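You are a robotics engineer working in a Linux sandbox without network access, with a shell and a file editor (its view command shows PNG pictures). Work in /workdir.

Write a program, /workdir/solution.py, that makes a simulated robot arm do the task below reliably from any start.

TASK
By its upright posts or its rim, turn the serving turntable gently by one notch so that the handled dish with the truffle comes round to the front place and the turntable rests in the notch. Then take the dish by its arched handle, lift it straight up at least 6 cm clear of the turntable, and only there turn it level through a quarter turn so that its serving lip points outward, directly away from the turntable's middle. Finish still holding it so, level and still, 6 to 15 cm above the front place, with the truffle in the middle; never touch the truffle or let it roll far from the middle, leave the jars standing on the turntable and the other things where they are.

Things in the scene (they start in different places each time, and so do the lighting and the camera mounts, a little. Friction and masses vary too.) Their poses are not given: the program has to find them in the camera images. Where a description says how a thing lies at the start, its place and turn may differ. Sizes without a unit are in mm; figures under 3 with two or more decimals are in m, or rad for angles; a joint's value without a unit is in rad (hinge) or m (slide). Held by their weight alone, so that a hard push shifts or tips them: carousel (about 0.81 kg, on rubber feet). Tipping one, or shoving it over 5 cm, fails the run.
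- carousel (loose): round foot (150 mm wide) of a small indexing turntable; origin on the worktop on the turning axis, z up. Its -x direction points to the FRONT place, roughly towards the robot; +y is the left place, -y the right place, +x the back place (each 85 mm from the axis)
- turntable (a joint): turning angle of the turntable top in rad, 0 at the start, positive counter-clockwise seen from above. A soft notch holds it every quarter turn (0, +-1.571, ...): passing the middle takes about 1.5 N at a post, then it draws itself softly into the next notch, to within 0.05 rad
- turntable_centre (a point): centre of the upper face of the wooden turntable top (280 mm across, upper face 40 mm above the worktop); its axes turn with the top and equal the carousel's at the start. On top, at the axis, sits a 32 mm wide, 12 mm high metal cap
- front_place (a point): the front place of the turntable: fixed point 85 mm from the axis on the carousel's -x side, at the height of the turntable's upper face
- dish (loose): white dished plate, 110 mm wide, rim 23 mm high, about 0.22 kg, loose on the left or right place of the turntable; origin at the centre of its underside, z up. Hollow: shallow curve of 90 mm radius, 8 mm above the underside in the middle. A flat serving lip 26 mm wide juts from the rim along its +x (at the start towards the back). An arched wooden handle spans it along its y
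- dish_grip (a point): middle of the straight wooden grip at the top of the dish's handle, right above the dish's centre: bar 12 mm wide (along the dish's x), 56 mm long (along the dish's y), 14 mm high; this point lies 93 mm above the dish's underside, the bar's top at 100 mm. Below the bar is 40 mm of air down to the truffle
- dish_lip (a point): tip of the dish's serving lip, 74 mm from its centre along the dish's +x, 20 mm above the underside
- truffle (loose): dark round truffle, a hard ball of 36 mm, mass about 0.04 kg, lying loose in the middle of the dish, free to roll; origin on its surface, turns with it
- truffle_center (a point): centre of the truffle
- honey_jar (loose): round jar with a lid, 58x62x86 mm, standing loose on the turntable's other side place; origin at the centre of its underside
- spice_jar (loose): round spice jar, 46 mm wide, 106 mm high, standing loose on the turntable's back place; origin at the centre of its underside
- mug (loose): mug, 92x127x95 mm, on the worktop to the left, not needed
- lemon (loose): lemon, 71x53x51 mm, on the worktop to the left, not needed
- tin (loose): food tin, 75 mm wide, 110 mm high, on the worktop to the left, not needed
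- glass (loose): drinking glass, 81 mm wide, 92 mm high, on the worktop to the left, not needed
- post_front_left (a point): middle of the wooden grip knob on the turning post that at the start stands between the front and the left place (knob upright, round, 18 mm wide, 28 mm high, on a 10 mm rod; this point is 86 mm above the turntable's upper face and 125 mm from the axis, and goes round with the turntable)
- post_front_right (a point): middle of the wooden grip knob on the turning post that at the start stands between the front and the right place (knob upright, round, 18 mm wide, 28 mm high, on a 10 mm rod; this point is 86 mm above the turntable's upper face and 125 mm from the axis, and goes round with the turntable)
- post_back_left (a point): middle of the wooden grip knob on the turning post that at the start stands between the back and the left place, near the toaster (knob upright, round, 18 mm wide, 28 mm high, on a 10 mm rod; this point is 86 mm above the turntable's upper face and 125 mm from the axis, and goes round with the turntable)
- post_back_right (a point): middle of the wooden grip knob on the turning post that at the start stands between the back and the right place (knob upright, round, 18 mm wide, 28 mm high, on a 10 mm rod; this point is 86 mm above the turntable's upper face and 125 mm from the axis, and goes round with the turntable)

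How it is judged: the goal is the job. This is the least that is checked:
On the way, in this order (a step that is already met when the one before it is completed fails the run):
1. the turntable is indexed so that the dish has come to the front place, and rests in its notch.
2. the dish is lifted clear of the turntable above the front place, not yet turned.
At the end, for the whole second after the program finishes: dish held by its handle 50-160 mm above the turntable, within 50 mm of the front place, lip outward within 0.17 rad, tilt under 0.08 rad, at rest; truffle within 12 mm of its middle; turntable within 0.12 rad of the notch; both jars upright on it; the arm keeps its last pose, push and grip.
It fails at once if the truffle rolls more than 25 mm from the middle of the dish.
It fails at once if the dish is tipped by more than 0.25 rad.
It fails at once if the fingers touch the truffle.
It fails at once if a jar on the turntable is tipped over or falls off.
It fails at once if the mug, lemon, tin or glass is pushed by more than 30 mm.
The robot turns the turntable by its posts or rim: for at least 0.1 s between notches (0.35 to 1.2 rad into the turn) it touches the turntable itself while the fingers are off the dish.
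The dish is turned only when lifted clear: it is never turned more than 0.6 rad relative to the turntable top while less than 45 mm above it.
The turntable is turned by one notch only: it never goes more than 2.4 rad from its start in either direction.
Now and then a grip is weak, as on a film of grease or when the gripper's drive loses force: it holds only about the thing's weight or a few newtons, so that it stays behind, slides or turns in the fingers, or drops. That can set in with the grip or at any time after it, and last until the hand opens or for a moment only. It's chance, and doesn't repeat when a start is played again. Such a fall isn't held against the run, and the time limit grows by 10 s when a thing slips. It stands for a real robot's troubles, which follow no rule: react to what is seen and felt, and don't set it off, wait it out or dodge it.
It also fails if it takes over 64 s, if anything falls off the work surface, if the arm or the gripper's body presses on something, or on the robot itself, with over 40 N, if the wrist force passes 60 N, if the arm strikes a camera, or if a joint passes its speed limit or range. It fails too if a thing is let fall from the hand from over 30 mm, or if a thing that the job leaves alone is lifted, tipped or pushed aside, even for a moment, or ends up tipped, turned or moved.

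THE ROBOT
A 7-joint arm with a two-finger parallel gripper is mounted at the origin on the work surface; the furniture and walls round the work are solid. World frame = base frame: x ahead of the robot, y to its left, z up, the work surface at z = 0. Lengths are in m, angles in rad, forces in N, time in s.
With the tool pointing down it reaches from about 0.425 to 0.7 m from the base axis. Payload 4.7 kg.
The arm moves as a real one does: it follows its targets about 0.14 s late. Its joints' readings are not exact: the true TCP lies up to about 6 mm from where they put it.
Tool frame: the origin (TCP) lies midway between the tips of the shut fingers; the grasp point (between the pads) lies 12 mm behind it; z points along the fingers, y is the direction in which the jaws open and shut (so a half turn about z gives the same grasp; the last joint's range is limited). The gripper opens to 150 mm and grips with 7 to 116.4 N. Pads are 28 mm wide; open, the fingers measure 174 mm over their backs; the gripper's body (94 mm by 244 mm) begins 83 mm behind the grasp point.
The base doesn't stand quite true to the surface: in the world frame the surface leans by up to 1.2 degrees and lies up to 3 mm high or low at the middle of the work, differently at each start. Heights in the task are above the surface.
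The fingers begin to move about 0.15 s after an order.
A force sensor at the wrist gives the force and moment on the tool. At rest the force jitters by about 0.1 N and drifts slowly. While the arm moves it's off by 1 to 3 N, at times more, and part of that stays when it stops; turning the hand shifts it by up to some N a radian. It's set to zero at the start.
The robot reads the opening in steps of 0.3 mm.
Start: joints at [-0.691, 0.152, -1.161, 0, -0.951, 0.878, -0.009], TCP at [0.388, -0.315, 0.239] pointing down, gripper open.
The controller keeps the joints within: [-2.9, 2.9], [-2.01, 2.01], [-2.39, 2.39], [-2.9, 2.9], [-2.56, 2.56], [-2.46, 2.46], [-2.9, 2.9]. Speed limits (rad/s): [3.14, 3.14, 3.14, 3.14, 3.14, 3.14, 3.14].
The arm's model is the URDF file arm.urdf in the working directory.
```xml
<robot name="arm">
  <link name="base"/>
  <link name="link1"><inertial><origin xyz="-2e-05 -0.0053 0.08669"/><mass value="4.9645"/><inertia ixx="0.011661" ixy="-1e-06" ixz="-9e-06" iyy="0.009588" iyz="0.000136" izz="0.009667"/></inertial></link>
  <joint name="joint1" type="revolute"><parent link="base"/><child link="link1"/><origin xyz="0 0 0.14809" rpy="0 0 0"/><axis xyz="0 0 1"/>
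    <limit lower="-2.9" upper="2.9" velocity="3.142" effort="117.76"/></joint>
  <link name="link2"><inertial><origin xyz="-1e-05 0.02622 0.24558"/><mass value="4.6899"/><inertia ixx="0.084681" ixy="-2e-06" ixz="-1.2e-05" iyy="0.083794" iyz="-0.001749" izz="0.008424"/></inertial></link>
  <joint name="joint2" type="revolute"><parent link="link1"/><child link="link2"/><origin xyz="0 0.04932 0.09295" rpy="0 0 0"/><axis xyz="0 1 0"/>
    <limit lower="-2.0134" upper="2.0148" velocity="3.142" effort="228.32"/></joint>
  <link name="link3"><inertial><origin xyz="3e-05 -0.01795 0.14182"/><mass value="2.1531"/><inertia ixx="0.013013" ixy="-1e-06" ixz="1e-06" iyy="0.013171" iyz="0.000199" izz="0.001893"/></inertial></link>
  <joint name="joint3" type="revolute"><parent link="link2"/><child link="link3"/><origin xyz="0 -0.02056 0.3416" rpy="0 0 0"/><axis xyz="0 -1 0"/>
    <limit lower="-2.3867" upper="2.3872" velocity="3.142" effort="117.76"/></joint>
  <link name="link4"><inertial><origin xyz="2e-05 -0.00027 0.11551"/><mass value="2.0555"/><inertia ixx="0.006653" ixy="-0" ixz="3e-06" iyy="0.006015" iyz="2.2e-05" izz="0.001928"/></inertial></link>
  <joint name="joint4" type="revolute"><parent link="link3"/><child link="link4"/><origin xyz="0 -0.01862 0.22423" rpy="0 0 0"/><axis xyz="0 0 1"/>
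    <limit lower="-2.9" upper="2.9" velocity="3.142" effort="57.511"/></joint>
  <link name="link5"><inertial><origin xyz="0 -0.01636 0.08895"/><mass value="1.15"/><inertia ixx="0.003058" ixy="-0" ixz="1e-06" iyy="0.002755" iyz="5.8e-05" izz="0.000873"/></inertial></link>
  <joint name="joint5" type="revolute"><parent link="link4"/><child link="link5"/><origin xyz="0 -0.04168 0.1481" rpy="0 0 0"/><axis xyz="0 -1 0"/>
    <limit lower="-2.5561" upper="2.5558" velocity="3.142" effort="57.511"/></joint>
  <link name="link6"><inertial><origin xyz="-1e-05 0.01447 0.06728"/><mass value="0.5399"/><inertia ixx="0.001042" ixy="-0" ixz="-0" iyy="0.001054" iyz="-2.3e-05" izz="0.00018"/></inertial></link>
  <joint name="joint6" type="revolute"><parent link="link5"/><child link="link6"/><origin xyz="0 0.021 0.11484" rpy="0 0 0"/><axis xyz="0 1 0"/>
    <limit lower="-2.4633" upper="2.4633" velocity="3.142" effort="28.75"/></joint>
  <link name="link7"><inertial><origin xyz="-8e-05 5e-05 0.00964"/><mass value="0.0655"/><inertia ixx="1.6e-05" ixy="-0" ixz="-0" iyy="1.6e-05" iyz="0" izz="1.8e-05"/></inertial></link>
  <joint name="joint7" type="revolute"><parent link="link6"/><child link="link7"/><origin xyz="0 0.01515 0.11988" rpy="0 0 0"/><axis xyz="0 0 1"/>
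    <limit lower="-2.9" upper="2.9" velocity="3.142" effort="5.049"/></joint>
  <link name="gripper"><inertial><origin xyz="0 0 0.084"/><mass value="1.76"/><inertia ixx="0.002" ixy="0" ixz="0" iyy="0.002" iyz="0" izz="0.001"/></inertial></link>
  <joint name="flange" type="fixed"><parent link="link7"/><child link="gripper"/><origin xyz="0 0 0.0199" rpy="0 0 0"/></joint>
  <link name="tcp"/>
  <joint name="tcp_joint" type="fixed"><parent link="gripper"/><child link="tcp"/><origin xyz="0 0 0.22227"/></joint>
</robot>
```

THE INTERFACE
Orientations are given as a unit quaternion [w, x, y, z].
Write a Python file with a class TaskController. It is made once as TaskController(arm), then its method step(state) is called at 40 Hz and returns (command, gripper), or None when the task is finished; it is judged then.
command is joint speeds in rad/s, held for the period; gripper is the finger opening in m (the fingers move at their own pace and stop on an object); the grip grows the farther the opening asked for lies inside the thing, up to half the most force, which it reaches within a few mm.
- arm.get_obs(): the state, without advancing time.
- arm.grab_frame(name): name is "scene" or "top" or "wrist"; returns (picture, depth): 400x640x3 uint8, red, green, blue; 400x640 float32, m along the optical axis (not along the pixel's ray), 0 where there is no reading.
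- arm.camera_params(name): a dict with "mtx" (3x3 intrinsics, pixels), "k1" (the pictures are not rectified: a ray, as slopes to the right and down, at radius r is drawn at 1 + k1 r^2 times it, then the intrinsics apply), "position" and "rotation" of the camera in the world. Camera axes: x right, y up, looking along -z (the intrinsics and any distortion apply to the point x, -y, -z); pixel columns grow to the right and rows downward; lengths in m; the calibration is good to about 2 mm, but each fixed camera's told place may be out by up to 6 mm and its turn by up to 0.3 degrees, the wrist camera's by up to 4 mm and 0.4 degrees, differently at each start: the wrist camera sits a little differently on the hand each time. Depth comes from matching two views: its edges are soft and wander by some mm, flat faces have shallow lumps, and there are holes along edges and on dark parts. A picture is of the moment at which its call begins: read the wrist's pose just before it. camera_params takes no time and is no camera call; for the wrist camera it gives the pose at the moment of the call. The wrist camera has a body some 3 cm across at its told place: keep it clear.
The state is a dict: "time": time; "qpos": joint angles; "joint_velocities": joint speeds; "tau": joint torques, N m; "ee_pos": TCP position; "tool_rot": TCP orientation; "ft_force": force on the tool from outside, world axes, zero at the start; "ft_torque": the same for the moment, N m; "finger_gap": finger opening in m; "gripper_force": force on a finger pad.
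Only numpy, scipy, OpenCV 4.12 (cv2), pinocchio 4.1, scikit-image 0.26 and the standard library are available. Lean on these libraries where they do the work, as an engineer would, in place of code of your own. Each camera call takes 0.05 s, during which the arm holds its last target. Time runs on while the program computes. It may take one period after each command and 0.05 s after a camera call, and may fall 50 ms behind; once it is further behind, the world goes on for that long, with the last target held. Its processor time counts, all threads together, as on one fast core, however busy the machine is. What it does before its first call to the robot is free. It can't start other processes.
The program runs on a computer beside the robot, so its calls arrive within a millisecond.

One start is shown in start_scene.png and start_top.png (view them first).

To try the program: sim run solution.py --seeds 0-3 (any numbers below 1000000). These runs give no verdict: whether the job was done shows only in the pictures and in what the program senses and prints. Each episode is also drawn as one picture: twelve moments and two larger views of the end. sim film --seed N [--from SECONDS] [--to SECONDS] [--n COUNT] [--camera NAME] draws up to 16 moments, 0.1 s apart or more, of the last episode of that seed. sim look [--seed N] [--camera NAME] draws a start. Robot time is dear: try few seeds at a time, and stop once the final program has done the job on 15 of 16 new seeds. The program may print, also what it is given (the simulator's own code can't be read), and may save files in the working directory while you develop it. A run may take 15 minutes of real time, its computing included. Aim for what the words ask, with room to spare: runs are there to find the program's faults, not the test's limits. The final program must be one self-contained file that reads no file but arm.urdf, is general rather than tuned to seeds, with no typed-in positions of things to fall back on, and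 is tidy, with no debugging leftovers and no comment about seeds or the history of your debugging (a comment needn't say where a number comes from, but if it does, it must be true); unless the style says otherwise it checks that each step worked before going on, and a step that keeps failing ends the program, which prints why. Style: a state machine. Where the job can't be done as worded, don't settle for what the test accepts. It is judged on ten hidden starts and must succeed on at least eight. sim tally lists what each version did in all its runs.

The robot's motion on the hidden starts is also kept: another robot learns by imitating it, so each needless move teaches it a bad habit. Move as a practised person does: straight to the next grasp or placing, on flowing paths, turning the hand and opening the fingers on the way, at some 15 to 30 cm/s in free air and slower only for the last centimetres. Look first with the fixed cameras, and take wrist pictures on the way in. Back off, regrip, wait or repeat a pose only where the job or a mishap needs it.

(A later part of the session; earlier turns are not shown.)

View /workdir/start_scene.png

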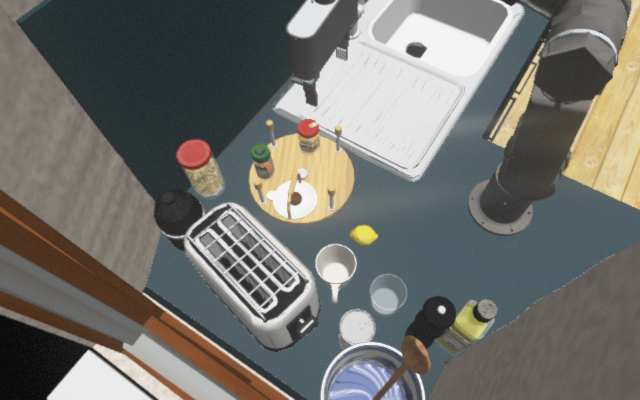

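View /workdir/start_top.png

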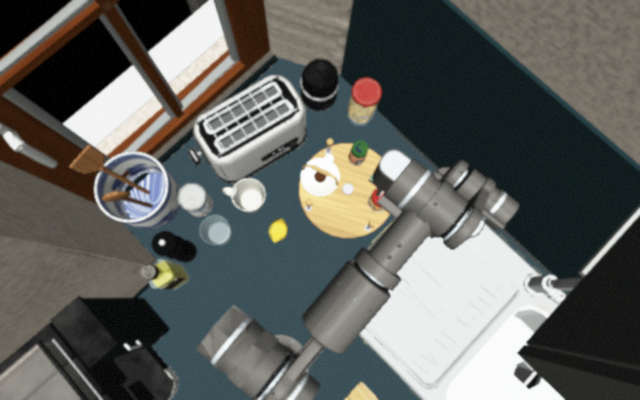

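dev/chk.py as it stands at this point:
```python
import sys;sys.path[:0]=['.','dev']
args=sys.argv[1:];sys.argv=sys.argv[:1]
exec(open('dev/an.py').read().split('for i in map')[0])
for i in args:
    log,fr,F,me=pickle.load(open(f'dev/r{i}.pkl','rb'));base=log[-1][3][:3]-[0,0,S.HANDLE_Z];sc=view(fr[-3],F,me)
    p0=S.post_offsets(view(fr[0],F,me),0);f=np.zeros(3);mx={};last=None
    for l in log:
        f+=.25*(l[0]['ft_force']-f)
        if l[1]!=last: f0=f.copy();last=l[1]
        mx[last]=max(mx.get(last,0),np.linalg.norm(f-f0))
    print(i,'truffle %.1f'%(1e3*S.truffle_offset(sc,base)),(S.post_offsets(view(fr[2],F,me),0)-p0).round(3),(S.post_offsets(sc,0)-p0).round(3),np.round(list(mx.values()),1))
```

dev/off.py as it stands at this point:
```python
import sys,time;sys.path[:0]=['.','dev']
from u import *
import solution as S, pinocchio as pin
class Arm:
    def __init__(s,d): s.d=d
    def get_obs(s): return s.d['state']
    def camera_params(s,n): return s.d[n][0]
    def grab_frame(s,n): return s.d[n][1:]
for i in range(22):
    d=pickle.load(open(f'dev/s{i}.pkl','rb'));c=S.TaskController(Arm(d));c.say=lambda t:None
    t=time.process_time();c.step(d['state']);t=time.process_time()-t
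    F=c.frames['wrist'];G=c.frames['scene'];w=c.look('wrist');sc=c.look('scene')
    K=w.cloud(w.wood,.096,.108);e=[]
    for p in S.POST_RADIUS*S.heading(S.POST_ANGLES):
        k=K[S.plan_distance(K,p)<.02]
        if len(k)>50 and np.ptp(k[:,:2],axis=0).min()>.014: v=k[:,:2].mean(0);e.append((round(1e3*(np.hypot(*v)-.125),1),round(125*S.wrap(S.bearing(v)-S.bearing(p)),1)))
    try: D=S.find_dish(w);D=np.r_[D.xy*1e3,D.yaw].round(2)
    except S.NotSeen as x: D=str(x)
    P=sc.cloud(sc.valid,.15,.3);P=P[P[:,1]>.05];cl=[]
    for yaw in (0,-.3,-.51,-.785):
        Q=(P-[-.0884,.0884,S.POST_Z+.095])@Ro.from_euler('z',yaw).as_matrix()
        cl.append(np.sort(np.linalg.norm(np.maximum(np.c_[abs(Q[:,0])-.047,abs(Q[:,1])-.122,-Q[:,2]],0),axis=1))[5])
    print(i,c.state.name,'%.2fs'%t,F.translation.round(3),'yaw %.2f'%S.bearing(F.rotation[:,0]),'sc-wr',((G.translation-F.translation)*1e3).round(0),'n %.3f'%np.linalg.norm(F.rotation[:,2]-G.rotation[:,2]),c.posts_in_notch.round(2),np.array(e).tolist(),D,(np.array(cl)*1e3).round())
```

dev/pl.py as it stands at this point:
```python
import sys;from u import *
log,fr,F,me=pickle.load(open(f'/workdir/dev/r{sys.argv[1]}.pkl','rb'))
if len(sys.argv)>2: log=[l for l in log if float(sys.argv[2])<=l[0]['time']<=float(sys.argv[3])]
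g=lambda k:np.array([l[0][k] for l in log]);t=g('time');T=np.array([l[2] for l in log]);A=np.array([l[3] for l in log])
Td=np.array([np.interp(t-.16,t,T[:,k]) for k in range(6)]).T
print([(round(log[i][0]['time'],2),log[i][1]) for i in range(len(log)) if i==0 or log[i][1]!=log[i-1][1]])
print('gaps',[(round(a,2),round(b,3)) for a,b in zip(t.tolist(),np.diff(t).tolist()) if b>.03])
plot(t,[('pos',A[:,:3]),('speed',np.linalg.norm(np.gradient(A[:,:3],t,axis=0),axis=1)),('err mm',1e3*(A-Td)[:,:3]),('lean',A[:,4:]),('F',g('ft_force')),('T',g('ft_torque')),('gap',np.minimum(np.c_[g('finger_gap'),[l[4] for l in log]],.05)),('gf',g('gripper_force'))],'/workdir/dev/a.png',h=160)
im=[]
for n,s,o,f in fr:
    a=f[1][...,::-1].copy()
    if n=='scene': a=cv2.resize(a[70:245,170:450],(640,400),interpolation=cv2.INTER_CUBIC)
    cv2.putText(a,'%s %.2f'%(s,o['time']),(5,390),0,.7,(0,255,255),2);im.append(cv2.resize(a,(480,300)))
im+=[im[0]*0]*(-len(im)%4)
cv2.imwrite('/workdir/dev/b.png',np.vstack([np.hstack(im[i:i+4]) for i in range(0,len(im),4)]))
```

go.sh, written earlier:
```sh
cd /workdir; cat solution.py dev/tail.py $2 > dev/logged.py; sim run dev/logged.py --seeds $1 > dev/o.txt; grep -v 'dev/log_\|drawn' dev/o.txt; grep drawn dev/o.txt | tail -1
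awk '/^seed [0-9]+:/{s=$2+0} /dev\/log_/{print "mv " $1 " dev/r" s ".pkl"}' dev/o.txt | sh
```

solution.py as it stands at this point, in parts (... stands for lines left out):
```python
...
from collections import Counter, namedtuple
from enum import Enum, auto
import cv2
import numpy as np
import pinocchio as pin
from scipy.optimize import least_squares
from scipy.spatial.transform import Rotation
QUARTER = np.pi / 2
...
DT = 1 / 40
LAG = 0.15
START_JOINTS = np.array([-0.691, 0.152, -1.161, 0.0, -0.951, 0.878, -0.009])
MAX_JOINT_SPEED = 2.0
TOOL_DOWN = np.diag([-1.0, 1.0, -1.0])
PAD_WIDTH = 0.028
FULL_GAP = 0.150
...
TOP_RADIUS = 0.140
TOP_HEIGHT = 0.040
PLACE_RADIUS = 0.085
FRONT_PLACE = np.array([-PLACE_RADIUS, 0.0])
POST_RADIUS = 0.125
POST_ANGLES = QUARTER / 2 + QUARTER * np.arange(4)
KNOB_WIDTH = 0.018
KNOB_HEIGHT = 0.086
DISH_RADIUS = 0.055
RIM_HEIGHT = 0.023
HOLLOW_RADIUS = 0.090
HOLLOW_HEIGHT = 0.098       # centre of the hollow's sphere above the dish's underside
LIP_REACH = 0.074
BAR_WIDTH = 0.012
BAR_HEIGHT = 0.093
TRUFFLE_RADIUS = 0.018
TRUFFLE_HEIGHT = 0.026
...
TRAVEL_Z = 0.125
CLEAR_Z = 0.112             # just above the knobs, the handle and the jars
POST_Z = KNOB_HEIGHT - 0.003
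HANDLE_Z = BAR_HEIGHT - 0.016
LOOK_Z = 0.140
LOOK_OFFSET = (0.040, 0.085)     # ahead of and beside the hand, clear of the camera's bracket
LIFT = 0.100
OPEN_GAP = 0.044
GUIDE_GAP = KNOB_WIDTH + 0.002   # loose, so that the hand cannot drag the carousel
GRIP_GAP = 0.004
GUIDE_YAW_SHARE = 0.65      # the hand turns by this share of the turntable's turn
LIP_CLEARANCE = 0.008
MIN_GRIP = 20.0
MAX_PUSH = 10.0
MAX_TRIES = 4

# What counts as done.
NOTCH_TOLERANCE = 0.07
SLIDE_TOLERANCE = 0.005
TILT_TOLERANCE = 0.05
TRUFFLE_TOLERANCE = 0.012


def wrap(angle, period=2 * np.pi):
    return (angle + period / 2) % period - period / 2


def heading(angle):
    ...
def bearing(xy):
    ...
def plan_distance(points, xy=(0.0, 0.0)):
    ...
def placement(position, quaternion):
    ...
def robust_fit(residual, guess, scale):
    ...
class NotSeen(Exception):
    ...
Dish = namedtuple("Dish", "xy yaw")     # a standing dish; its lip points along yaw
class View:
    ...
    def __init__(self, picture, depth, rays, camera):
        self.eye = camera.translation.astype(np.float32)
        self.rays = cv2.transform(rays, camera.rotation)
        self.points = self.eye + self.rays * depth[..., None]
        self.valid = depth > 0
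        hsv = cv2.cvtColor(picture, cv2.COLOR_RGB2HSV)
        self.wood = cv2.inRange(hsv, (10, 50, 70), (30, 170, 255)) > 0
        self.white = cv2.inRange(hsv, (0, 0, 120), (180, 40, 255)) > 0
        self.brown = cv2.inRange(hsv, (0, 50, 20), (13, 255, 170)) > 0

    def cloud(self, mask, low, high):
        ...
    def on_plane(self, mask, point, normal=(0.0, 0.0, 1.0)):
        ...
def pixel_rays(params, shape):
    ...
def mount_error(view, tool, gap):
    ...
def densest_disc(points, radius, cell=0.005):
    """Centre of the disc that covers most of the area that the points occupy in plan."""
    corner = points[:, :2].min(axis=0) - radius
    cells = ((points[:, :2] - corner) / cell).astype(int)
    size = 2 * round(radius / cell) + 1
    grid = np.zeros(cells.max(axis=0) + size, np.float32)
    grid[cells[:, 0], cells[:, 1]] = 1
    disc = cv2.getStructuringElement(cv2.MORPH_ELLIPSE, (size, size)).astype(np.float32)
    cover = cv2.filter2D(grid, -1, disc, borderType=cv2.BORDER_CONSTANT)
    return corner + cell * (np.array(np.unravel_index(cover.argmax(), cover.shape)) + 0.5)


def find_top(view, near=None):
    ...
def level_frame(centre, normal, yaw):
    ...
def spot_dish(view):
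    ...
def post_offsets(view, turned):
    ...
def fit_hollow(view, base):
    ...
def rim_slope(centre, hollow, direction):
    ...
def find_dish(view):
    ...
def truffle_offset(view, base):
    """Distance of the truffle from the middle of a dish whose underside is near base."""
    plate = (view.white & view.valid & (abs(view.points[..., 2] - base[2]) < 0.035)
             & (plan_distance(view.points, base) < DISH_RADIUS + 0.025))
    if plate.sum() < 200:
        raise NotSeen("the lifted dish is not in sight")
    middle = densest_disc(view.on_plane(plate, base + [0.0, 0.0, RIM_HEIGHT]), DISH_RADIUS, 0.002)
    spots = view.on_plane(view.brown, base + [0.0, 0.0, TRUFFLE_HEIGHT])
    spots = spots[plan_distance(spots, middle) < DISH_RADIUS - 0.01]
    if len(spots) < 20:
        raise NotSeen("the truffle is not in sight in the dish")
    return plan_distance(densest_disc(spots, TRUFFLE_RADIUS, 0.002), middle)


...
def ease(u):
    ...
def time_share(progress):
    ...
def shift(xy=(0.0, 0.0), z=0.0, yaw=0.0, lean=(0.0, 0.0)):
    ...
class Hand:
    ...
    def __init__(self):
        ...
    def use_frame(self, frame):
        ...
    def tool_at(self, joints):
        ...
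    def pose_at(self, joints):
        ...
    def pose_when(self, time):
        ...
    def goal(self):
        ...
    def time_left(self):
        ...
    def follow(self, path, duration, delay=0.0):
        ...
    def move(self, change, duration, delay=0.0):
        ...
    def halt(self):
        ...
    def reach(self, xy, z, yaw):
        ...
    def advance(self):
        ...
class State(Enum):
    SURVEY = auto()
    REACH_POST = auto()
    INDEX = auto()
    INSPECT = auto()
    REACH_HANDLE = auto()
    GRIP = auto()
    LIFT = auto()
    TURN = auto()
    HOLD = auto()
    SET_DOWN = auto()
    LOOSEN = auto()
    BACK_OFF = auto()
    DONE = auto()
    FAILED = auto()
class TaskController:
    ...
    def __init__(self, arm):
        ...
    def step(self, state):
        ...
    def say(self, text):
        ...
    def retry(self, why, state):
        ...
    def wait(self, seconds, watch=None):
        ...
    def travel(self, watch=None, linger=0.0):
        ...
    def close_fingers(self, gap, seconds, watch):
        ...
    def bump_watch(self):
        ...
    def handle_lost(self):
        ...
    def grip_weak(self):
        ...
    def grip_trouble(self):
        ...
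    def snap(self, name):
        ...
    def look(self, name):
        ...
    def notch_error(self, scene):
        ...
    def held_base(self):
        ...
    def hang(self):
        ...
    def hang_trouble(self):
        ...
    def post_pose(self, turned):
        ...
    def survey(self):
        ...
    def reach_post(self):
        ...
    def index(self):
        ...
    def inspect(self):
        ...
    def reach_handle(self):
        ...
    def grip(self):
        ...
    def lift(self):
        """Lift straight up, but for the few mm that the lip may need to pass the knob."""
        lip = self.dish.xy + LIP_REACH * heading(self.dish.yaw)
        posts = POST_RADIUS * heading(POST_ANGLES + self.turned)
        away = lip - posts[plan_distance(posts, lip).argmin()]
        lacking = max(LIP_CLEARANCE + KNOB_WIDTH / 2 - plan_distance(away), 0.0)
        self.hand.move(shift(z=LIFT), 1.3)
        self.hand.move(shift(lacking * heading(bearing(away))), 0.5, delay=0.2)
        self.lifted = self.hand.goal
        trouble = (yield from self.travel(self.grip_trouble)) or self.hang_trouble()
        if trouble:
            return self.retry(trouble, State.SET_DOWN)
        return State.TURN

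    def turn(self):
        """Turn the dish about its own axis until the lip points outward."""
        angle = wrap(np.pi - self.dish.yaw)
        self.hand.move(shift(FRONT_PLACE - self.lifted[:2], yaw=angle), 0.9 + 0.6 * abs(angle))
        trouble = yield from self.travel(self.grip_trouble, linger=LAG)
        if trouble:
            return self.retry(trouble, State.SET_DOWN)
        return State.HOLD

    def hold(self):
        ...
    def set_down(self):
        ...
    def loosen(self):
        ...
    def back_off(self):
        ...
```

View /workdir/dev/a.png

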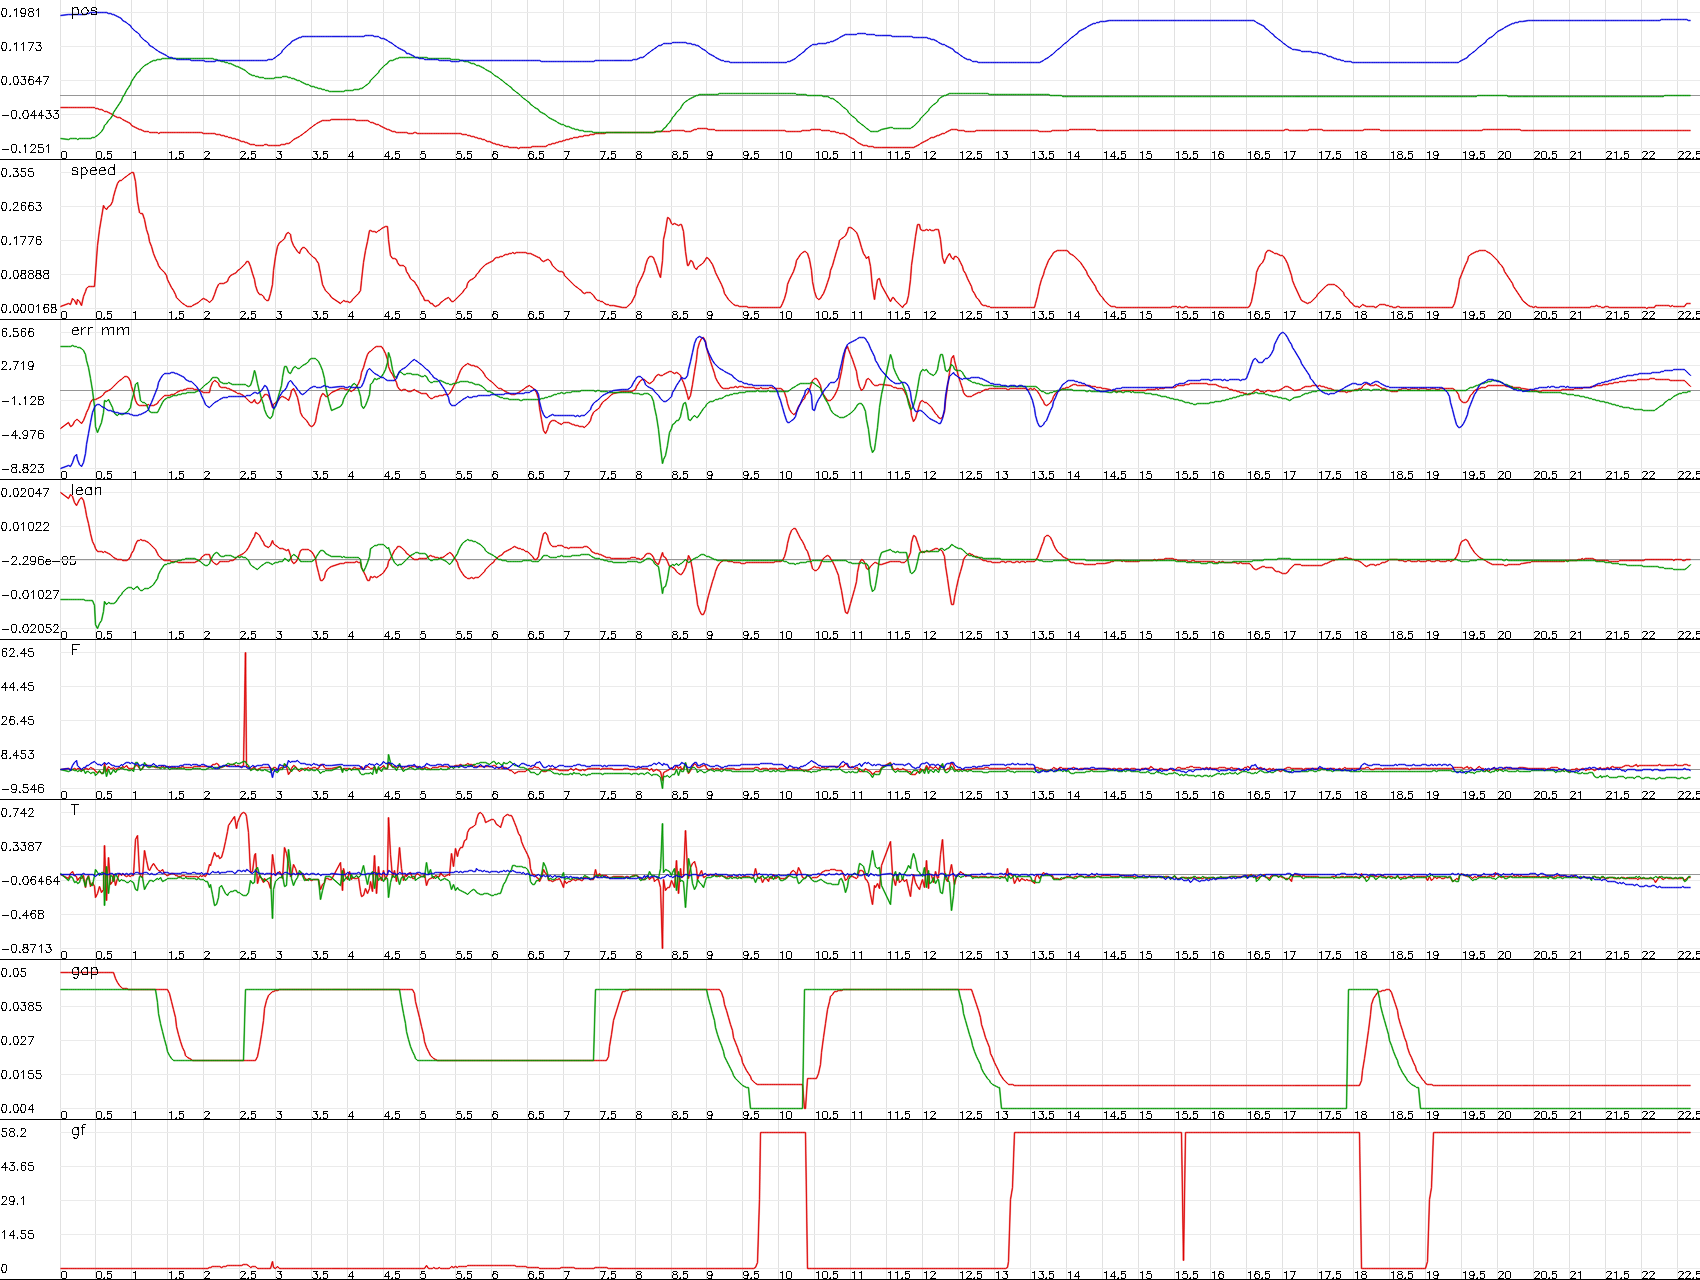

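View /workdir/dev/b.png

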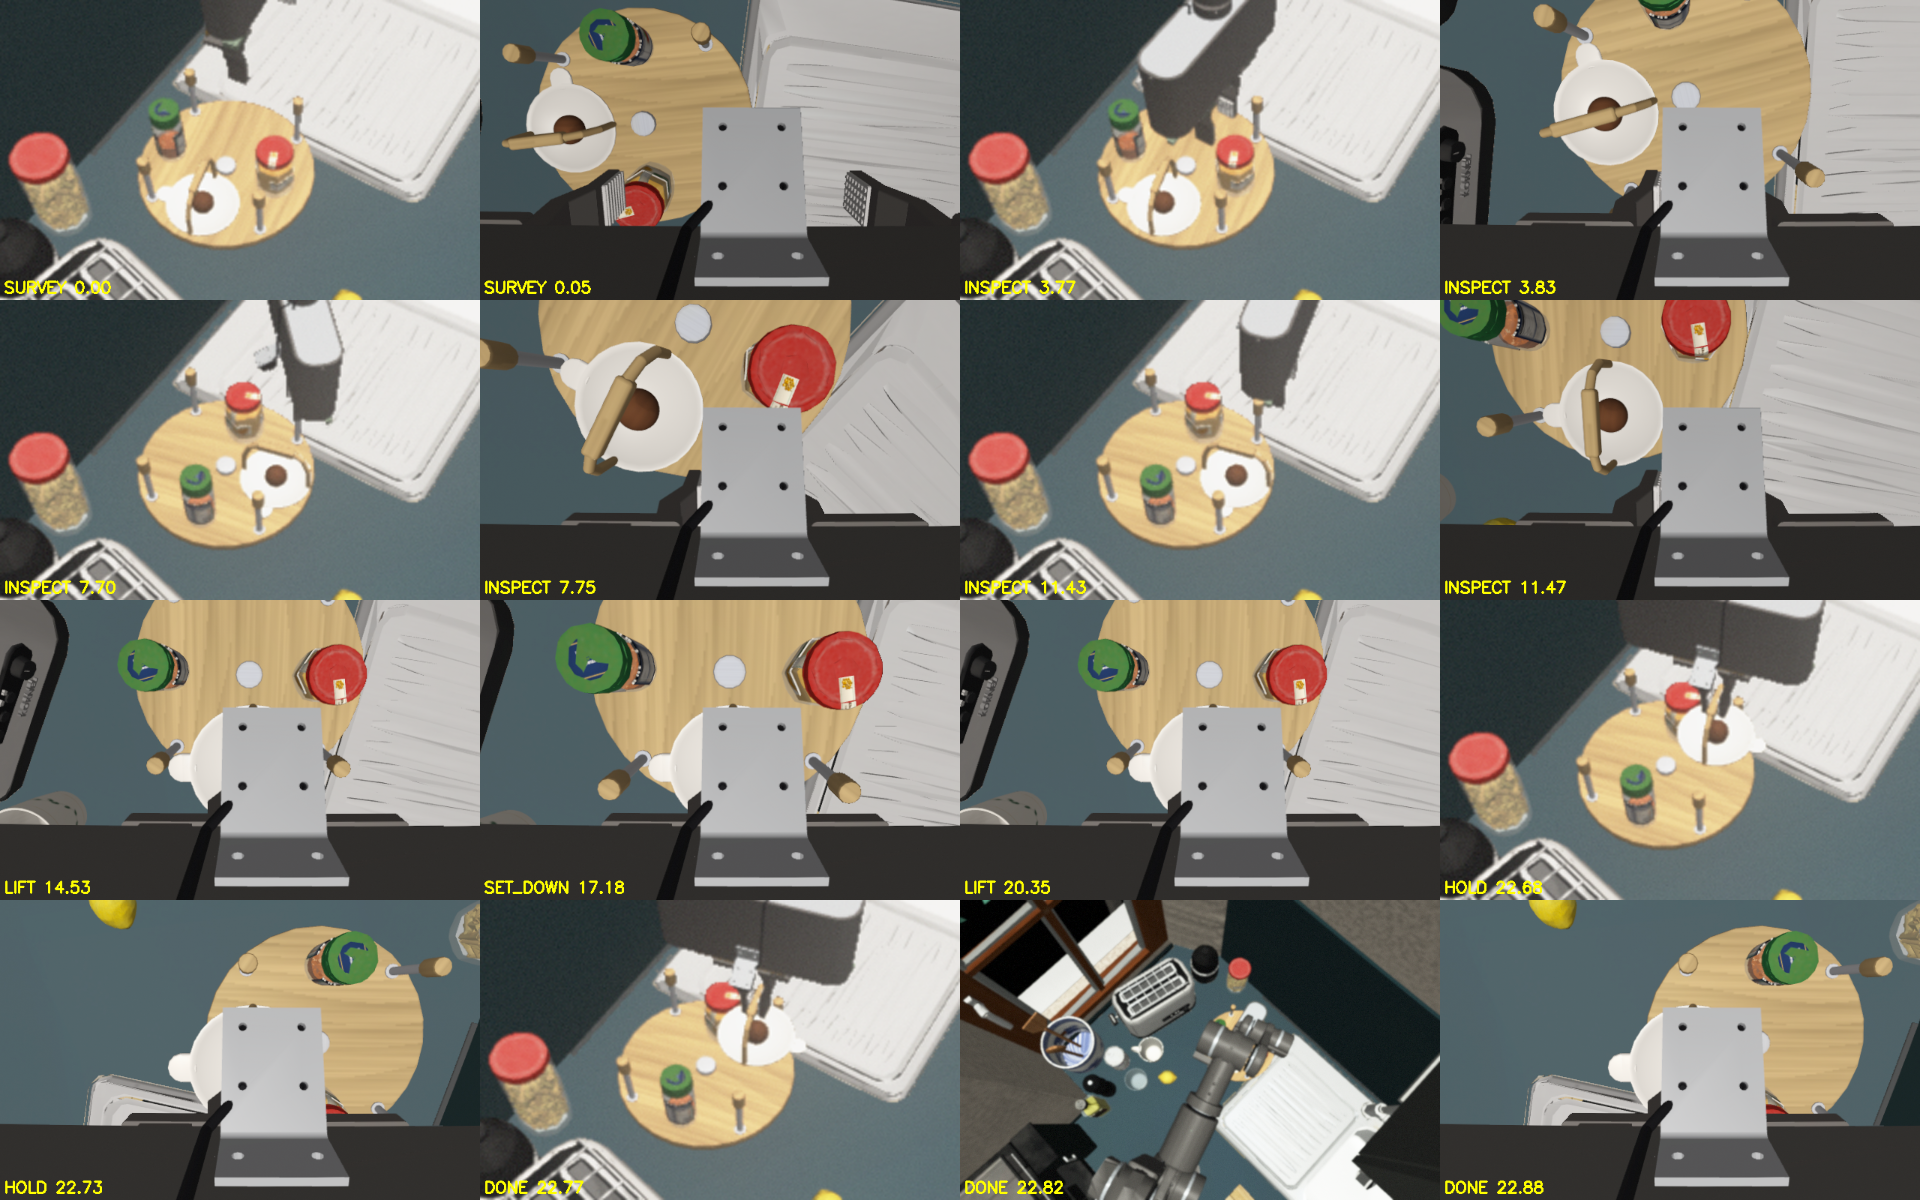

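```bash
cd /workdir; python - <<'E'
s=open('solution.py').read()
def rep(a,b):
    global s
    assert s.count(a)==1,a
    s=s.replace(a,b)
rep('''        away = lip - posts[plan_distance(posts, lip).argmin()]
        lacking = max(LIP_CLEARANCE + KNOB_WIDTH / 2 - plan_distance(away), 0.0)
''','''        away = self.dish.xy - posts[plan_distance(posts, lip).argmin()]
        lacking = max(LIP_REACH + LIP_CLEARANCE + KNOB_WIDTH / 2 - plan_distance(away), 0.0)
''')
rep("LIP_CLEARANCE = 0.008","LIP_CLEARANCE = 0.007")
rep('''        angle = wrap(np.pi - self.dish.yaw)
        self.hand.move(shift(FRONT_PLACE - self.lifted[:2], yaw=angle), 0.9 + 0.6 * abs(angle))
''','''        here = self.lifted[:2]
        place = here if plan_distance(here, FRONT_PLACE) < PLACE_TOLERANCE else FRONT_PLACE
        angle = wrap(bearing(place) - self.dish.yaw)
        self.hand.move(shift(place - here, yaw=angle), 0.9 + 0.6 * abs(angle))
''')
rep("SLIDE_TOLERANCE = 0.005\n","PLACE_TOLERANCE = 0.008\nSLIDE_TOLERANCE = 0.0035\n")
rep("TILT_TOLERANCE = 0.05\n","TILT_TOLERANCE = 0.04\n")
rep("self.brown = cv2.inRange(hsv, (0, 50, 20), (13, 255, 170)) > 0","self.brown = cv2.inRange(hsv, (0, 35, 20), (14, 255, 185)) > 0")
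rep('''    middle = densest_disc(view.on_plane(plate''','''    plate = view.white & (cv2.dilate(np.uint8(plate), np.ones((3, 3))) > 0)
    middle = densest_disc(view.on_plane(plate''')
rep('''    return corner + cell * (np.array(np.unravel_index(cover.argmax(), cover.shape)) + 0.5)''','''    return corner + cell * (np.argwhere(cover >= 0.97 * cover.max()).mean(axis=0) + 0.5)''')
open('solution.py','w').write(s)
E
python dev/chk.py 2 3 4 7 10 11 12 18 19 21 | cut -c1-16; python dev/off.py | cut -c1-60 | head -22
cat > dev/inj2.py <<'E'

class TaskController(TaskController):
    """Injected: grip 7 mm too high (as if slid), grip with the hand leaning (as if swung), dish put down turned. Logs 1.2 s past the end."""
    n=0;k=0
    def grip(s):
        s.n+=1
        if s.n==1: s.hand.move(shift(z=.007),.3)
        if s.n==2: s.hand.move(shift(lean=(.07,0)),.5)
        if s.n<3: yield from s.wait(.6)
        return (yield from super().grip())
    def lift(s):
        if s.n==2: s.hand.move(shift(lean=(-.07,0)),.8,.3)
        return (yield from super().lift())
    def turn(s):
        if s.n==3:
            s.hand.move(shift(yaw=.8*s.notch),1.5);s.hand.move(shift((.004,-.006*s.notch),z=-LIFT+.004),1.3,1.3)
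            yield from s.travel(linger=.2)
            return s.retry('put down turned',State.BACK_OFF)
        return (yield from super().turn())
    def hold(s):
        r=yield from super().hold()
        yield from s.wait(1.2)
        return r
    def loosen(s):
        s.say('expects dish at %s'%(s.dish.xy*1e3).round(1))
        r=yield from super().loosen()
        s.say('dish seen at %s'%(fit_hollow(s.look('wrist'),np.r_[s.dish.xy,0])[0]*1e3).round(1))
        return r
E
sh dev/go.sh 10,12 dev/inj2.py; python dev/pl.py 10
```

View /workdir/dev/a.png

View /workdir/dev/b.png

```text
2 truffle 1.1 [0
3 truffle 2.7 [-
4 truffle 4.6 [0
7 truffle 0.8 [0
10 truffle 2.4 [
11 truffle 3.3 [
12 truffle 3.6 [
18 truffle 1.1 [
19 truffle 2.6 [
21 truffle 2.2 [
0 REACH_POST 0.18s [ 0.473 -0.206  0.039] yaw -0.59 sc-wr [-
1 REACH_POST 0.28s [ 0.48  -0.194  0.036] yaw -0.22 sc-wr [ 
2 REACH_POST 0.29s [ 0.503 -0.183  0.035] yaw -0.56 sc-wr [ 
3 REACH_POST 0.30s [ 0.474 -0.204  0.036] yaw -0.36 sc-wr [7
4 REACH_POST 0.29s [ 0.519 -0.247  0.035] yaw -0.41 sc-wr [-
5 REACH_POST 0.29s [ 0.477 -0.216  0.031] yaw -0.47 sc-wr [ 
6 REACH_POST 0.32s [ 0.494 -0.213  0.041] yaw -0.45 sc-wr [1
7 REACH_POST 0.30s [ 0.486 -0.229  0.037] yaw -0.51 sc-wr [1
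8 REACH_POST 0.30s [ 0.495 -0.178  0.036] yaw -0.28 sc-wr [ 
9 REACH_POST 0.29s [ 0.515 -0.236  0.038] yaw -0.29 sc-wr [-
10 REACH_POST 0.29s [ 0.518 -0.249  0.034] yaw -0.54 sc-wr [
11 REACH_POST 0.30s [ 0.461 -0.221  0.034] yaw -0.60 sc-wr [
12 REACH_POST 0.30s [ 0.509 -0.228  0.043] yaw -0.29 sc-wr [
13 REACH_POST 0.30s [ 0.47  -0.249  0.037] yaw -0.50 sc-wr [
14 REACH_POST 0.26s [ 0.481 -0.231  0.038] yaw -0.26 sc-wr [
15 REACH_POST 0.27s [ 0.508 -0.243  0.034] yaw -0.58 sc-wr [
16 REACH_POST 0.27s [ 0.465 -0.22   0.043] yaw -0.35 sc-wr [
17 REACH_POST 0.27s [ 0.476 -0.244  0.037] yaw -0.46 sc-wr [
18 REACH_POST 0.27s [ 0.469 -0.234  0.04 ] yaw -0.57 sc-wr [
19 REACH_POST 0.27s [ 0.51  -0.183  0.037] yaw -0.57 sc-wr [
20 REACH_POST 0.27s [ 0.484 -0.175  0.042] yaw -0.39 sc-wr [
21 REACH_POST 0.26s [ 0.501 -0.18   0.038] yaw -0.56 sc-wr [
seed 10: ran (28.52 s, 0.07 s of it while the program computed)
  peaks (forces smoothed over 0.04 s; joint_speed as a share of its limit): {'wrist_N': 5.77, 'joint_speed': 0.49}
  printed:
     0.05 s SURVEY: the dish is on the right place
     4.10 s INSPECT: the dish is at the front, the turntable -0.015 rad from its notch
     8.03 s LIFT: hang [ 0.0069 -0.0002]
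     8.03 s LIFT: the dish has slid 7 mm and swung -0.00 rad; next SET_DOWN
     8.97 s SET_DOWN: hang [ 0.0054 -0.0086]
     9.72 s LOOSEN: expects dish at [-86.1   2.8]
    10.12 s LOOSEN: dish seen at [-83.8   6.5  98.2]
    12.80 s LIFT: hang [-0.0007  0.0721]
    12.80 s LIFT: the dish has slid -1 mm and swung 0.07 rad; next SET_DOWN
    13.70 s SET_DOWN: hang [-0.0009  0.0753]
    14.45 s LOOSEN: expects dish at [-79.1   3.4]
    14.85 s LOOSEN: dish seen at [-78.3  11.2  99.8]
    16.93 s LIFT: hang [-0.0014  0.0027]
    19.77 s TURN: put down turned; next BACK_OFF
    21.07 s INSPECT: the dish is at the front, the turntable -0.011 rad from its notch
    24.07 s LIFT: hang [-0.0004  0.008 ]
    25.75 s HOLD: hang [0.0002 0.0098]
    25.75 s HOLD: done: the dish is 100 mm up, the truffle 1 mm from its middle, the turntable -0.009 rad from its notch
seed 12: ran (31.18 s, 0.06 s of it while the program computed)
  peaks (forces smoothed over 0.04 s; joint_speed as a share of its limit): {'wrist_N': 6.02, 'joint_speed': 0.5}
  printed:
     0.05 s SURVEY: the dish is on the left place
     4.35 s INSPECT: the dish is at the front, the turntable +0.007 rad from its notch
     8.22 s LIFT: hang [ 0.0063 -0.0019]
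     8.22 s LIFT: the dish has slid 6 mm and swung -0.00 rad; next SET_DOWN
     9.18 s SET_DOWN: hang [ 0.0063 -0.0023]
     9.93 s LOOSEN: expects dish at [-85.6  -2.2]
    10.32 s LOOSEN: dish seen at [-84.4   3.6  99.1]
    13.00 s LIFT: hang [0.     0.0699]
    13.00 s LIFT: the dish has slid 0 mm and swung 0.07 rad; next SET_DOWN
    13.90 s SET_DOWN: hang [-0.0002  0.0689]
    14.65 s LOOSEN: expects dish at [-79.2  -1.9]
    15.05 s LOOSEN: dish seen at [-79.1   4.1  99.3]
    17.12 s LIFT: hang [-0.0004 -0.0038]
    19.98 s TURN: put down turned; next BACK_OFF
    21.27 s INSPECT: the dish is at the front, the turntable +0.017 rad from its notch
    23.18 s LIFT: the grip is down to 15 N; next SET_DOWN
    23.57 s SET_DOWN: hang [ 0.0004 -0.0044]
    24.32 s LOOSEN: expects dish at [-74.1 -12.7]
    24.73 s LOOSEN: dish seen at [-78.7  -8.9  98.9]
    26.80 s LIFT: hang [ 0.0004 -0.0065]
    28.43 s HOLD: hang [ 0.0007 -0.0092]
    28.43 s HOLD: done: the dish is 100 mm up, the truffle 5 mm from its middle, the turntable -0.006 rad from its notch
2 run
seed 12 drawn, picture: /workdir/pics/film_37_12.png
[(0.0, 'REACH_POST'), (1.38, 'INDEX'), (3.8, 'INSPECT'), (4.05, 'REACH_HANDLE'), (5.4, 'GRIP'), (6.72, 'LIFT'), (8.03, 'SET_DOWN'), (9.72, 'LOOSEN'), (10.12, 'GRIP'), (11.5, 'LIFT'), (12.8, 'SET_DOWN'), (14.45, 'LOOSEN'), (14.85, 'GRIP'), (15.62, 'LIFT'), (16.93, 'TURN'), (19.77, 'BACK_OFF'), (19.88, 'INSPECT'), (21.02, 'REACH_HANDLE'), (22.05, 'GRIP'), (22.77, 'LIFT'), (24.07, 'TURN'), (25.4, 'HOLD'), (27.0, 'DONE')]
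gaps [(0.0, 0.125), (4.05, 0.125), (8.03, 0.075), (8.97, 0.075), (10.12, 0.075), (12.8, 0.075), (13.7, 0.075), (14.85, 0.075), (16.93, 0.075), (21.02, 0.125), (24.07, 0.075), (25.7, 0.125)]
```

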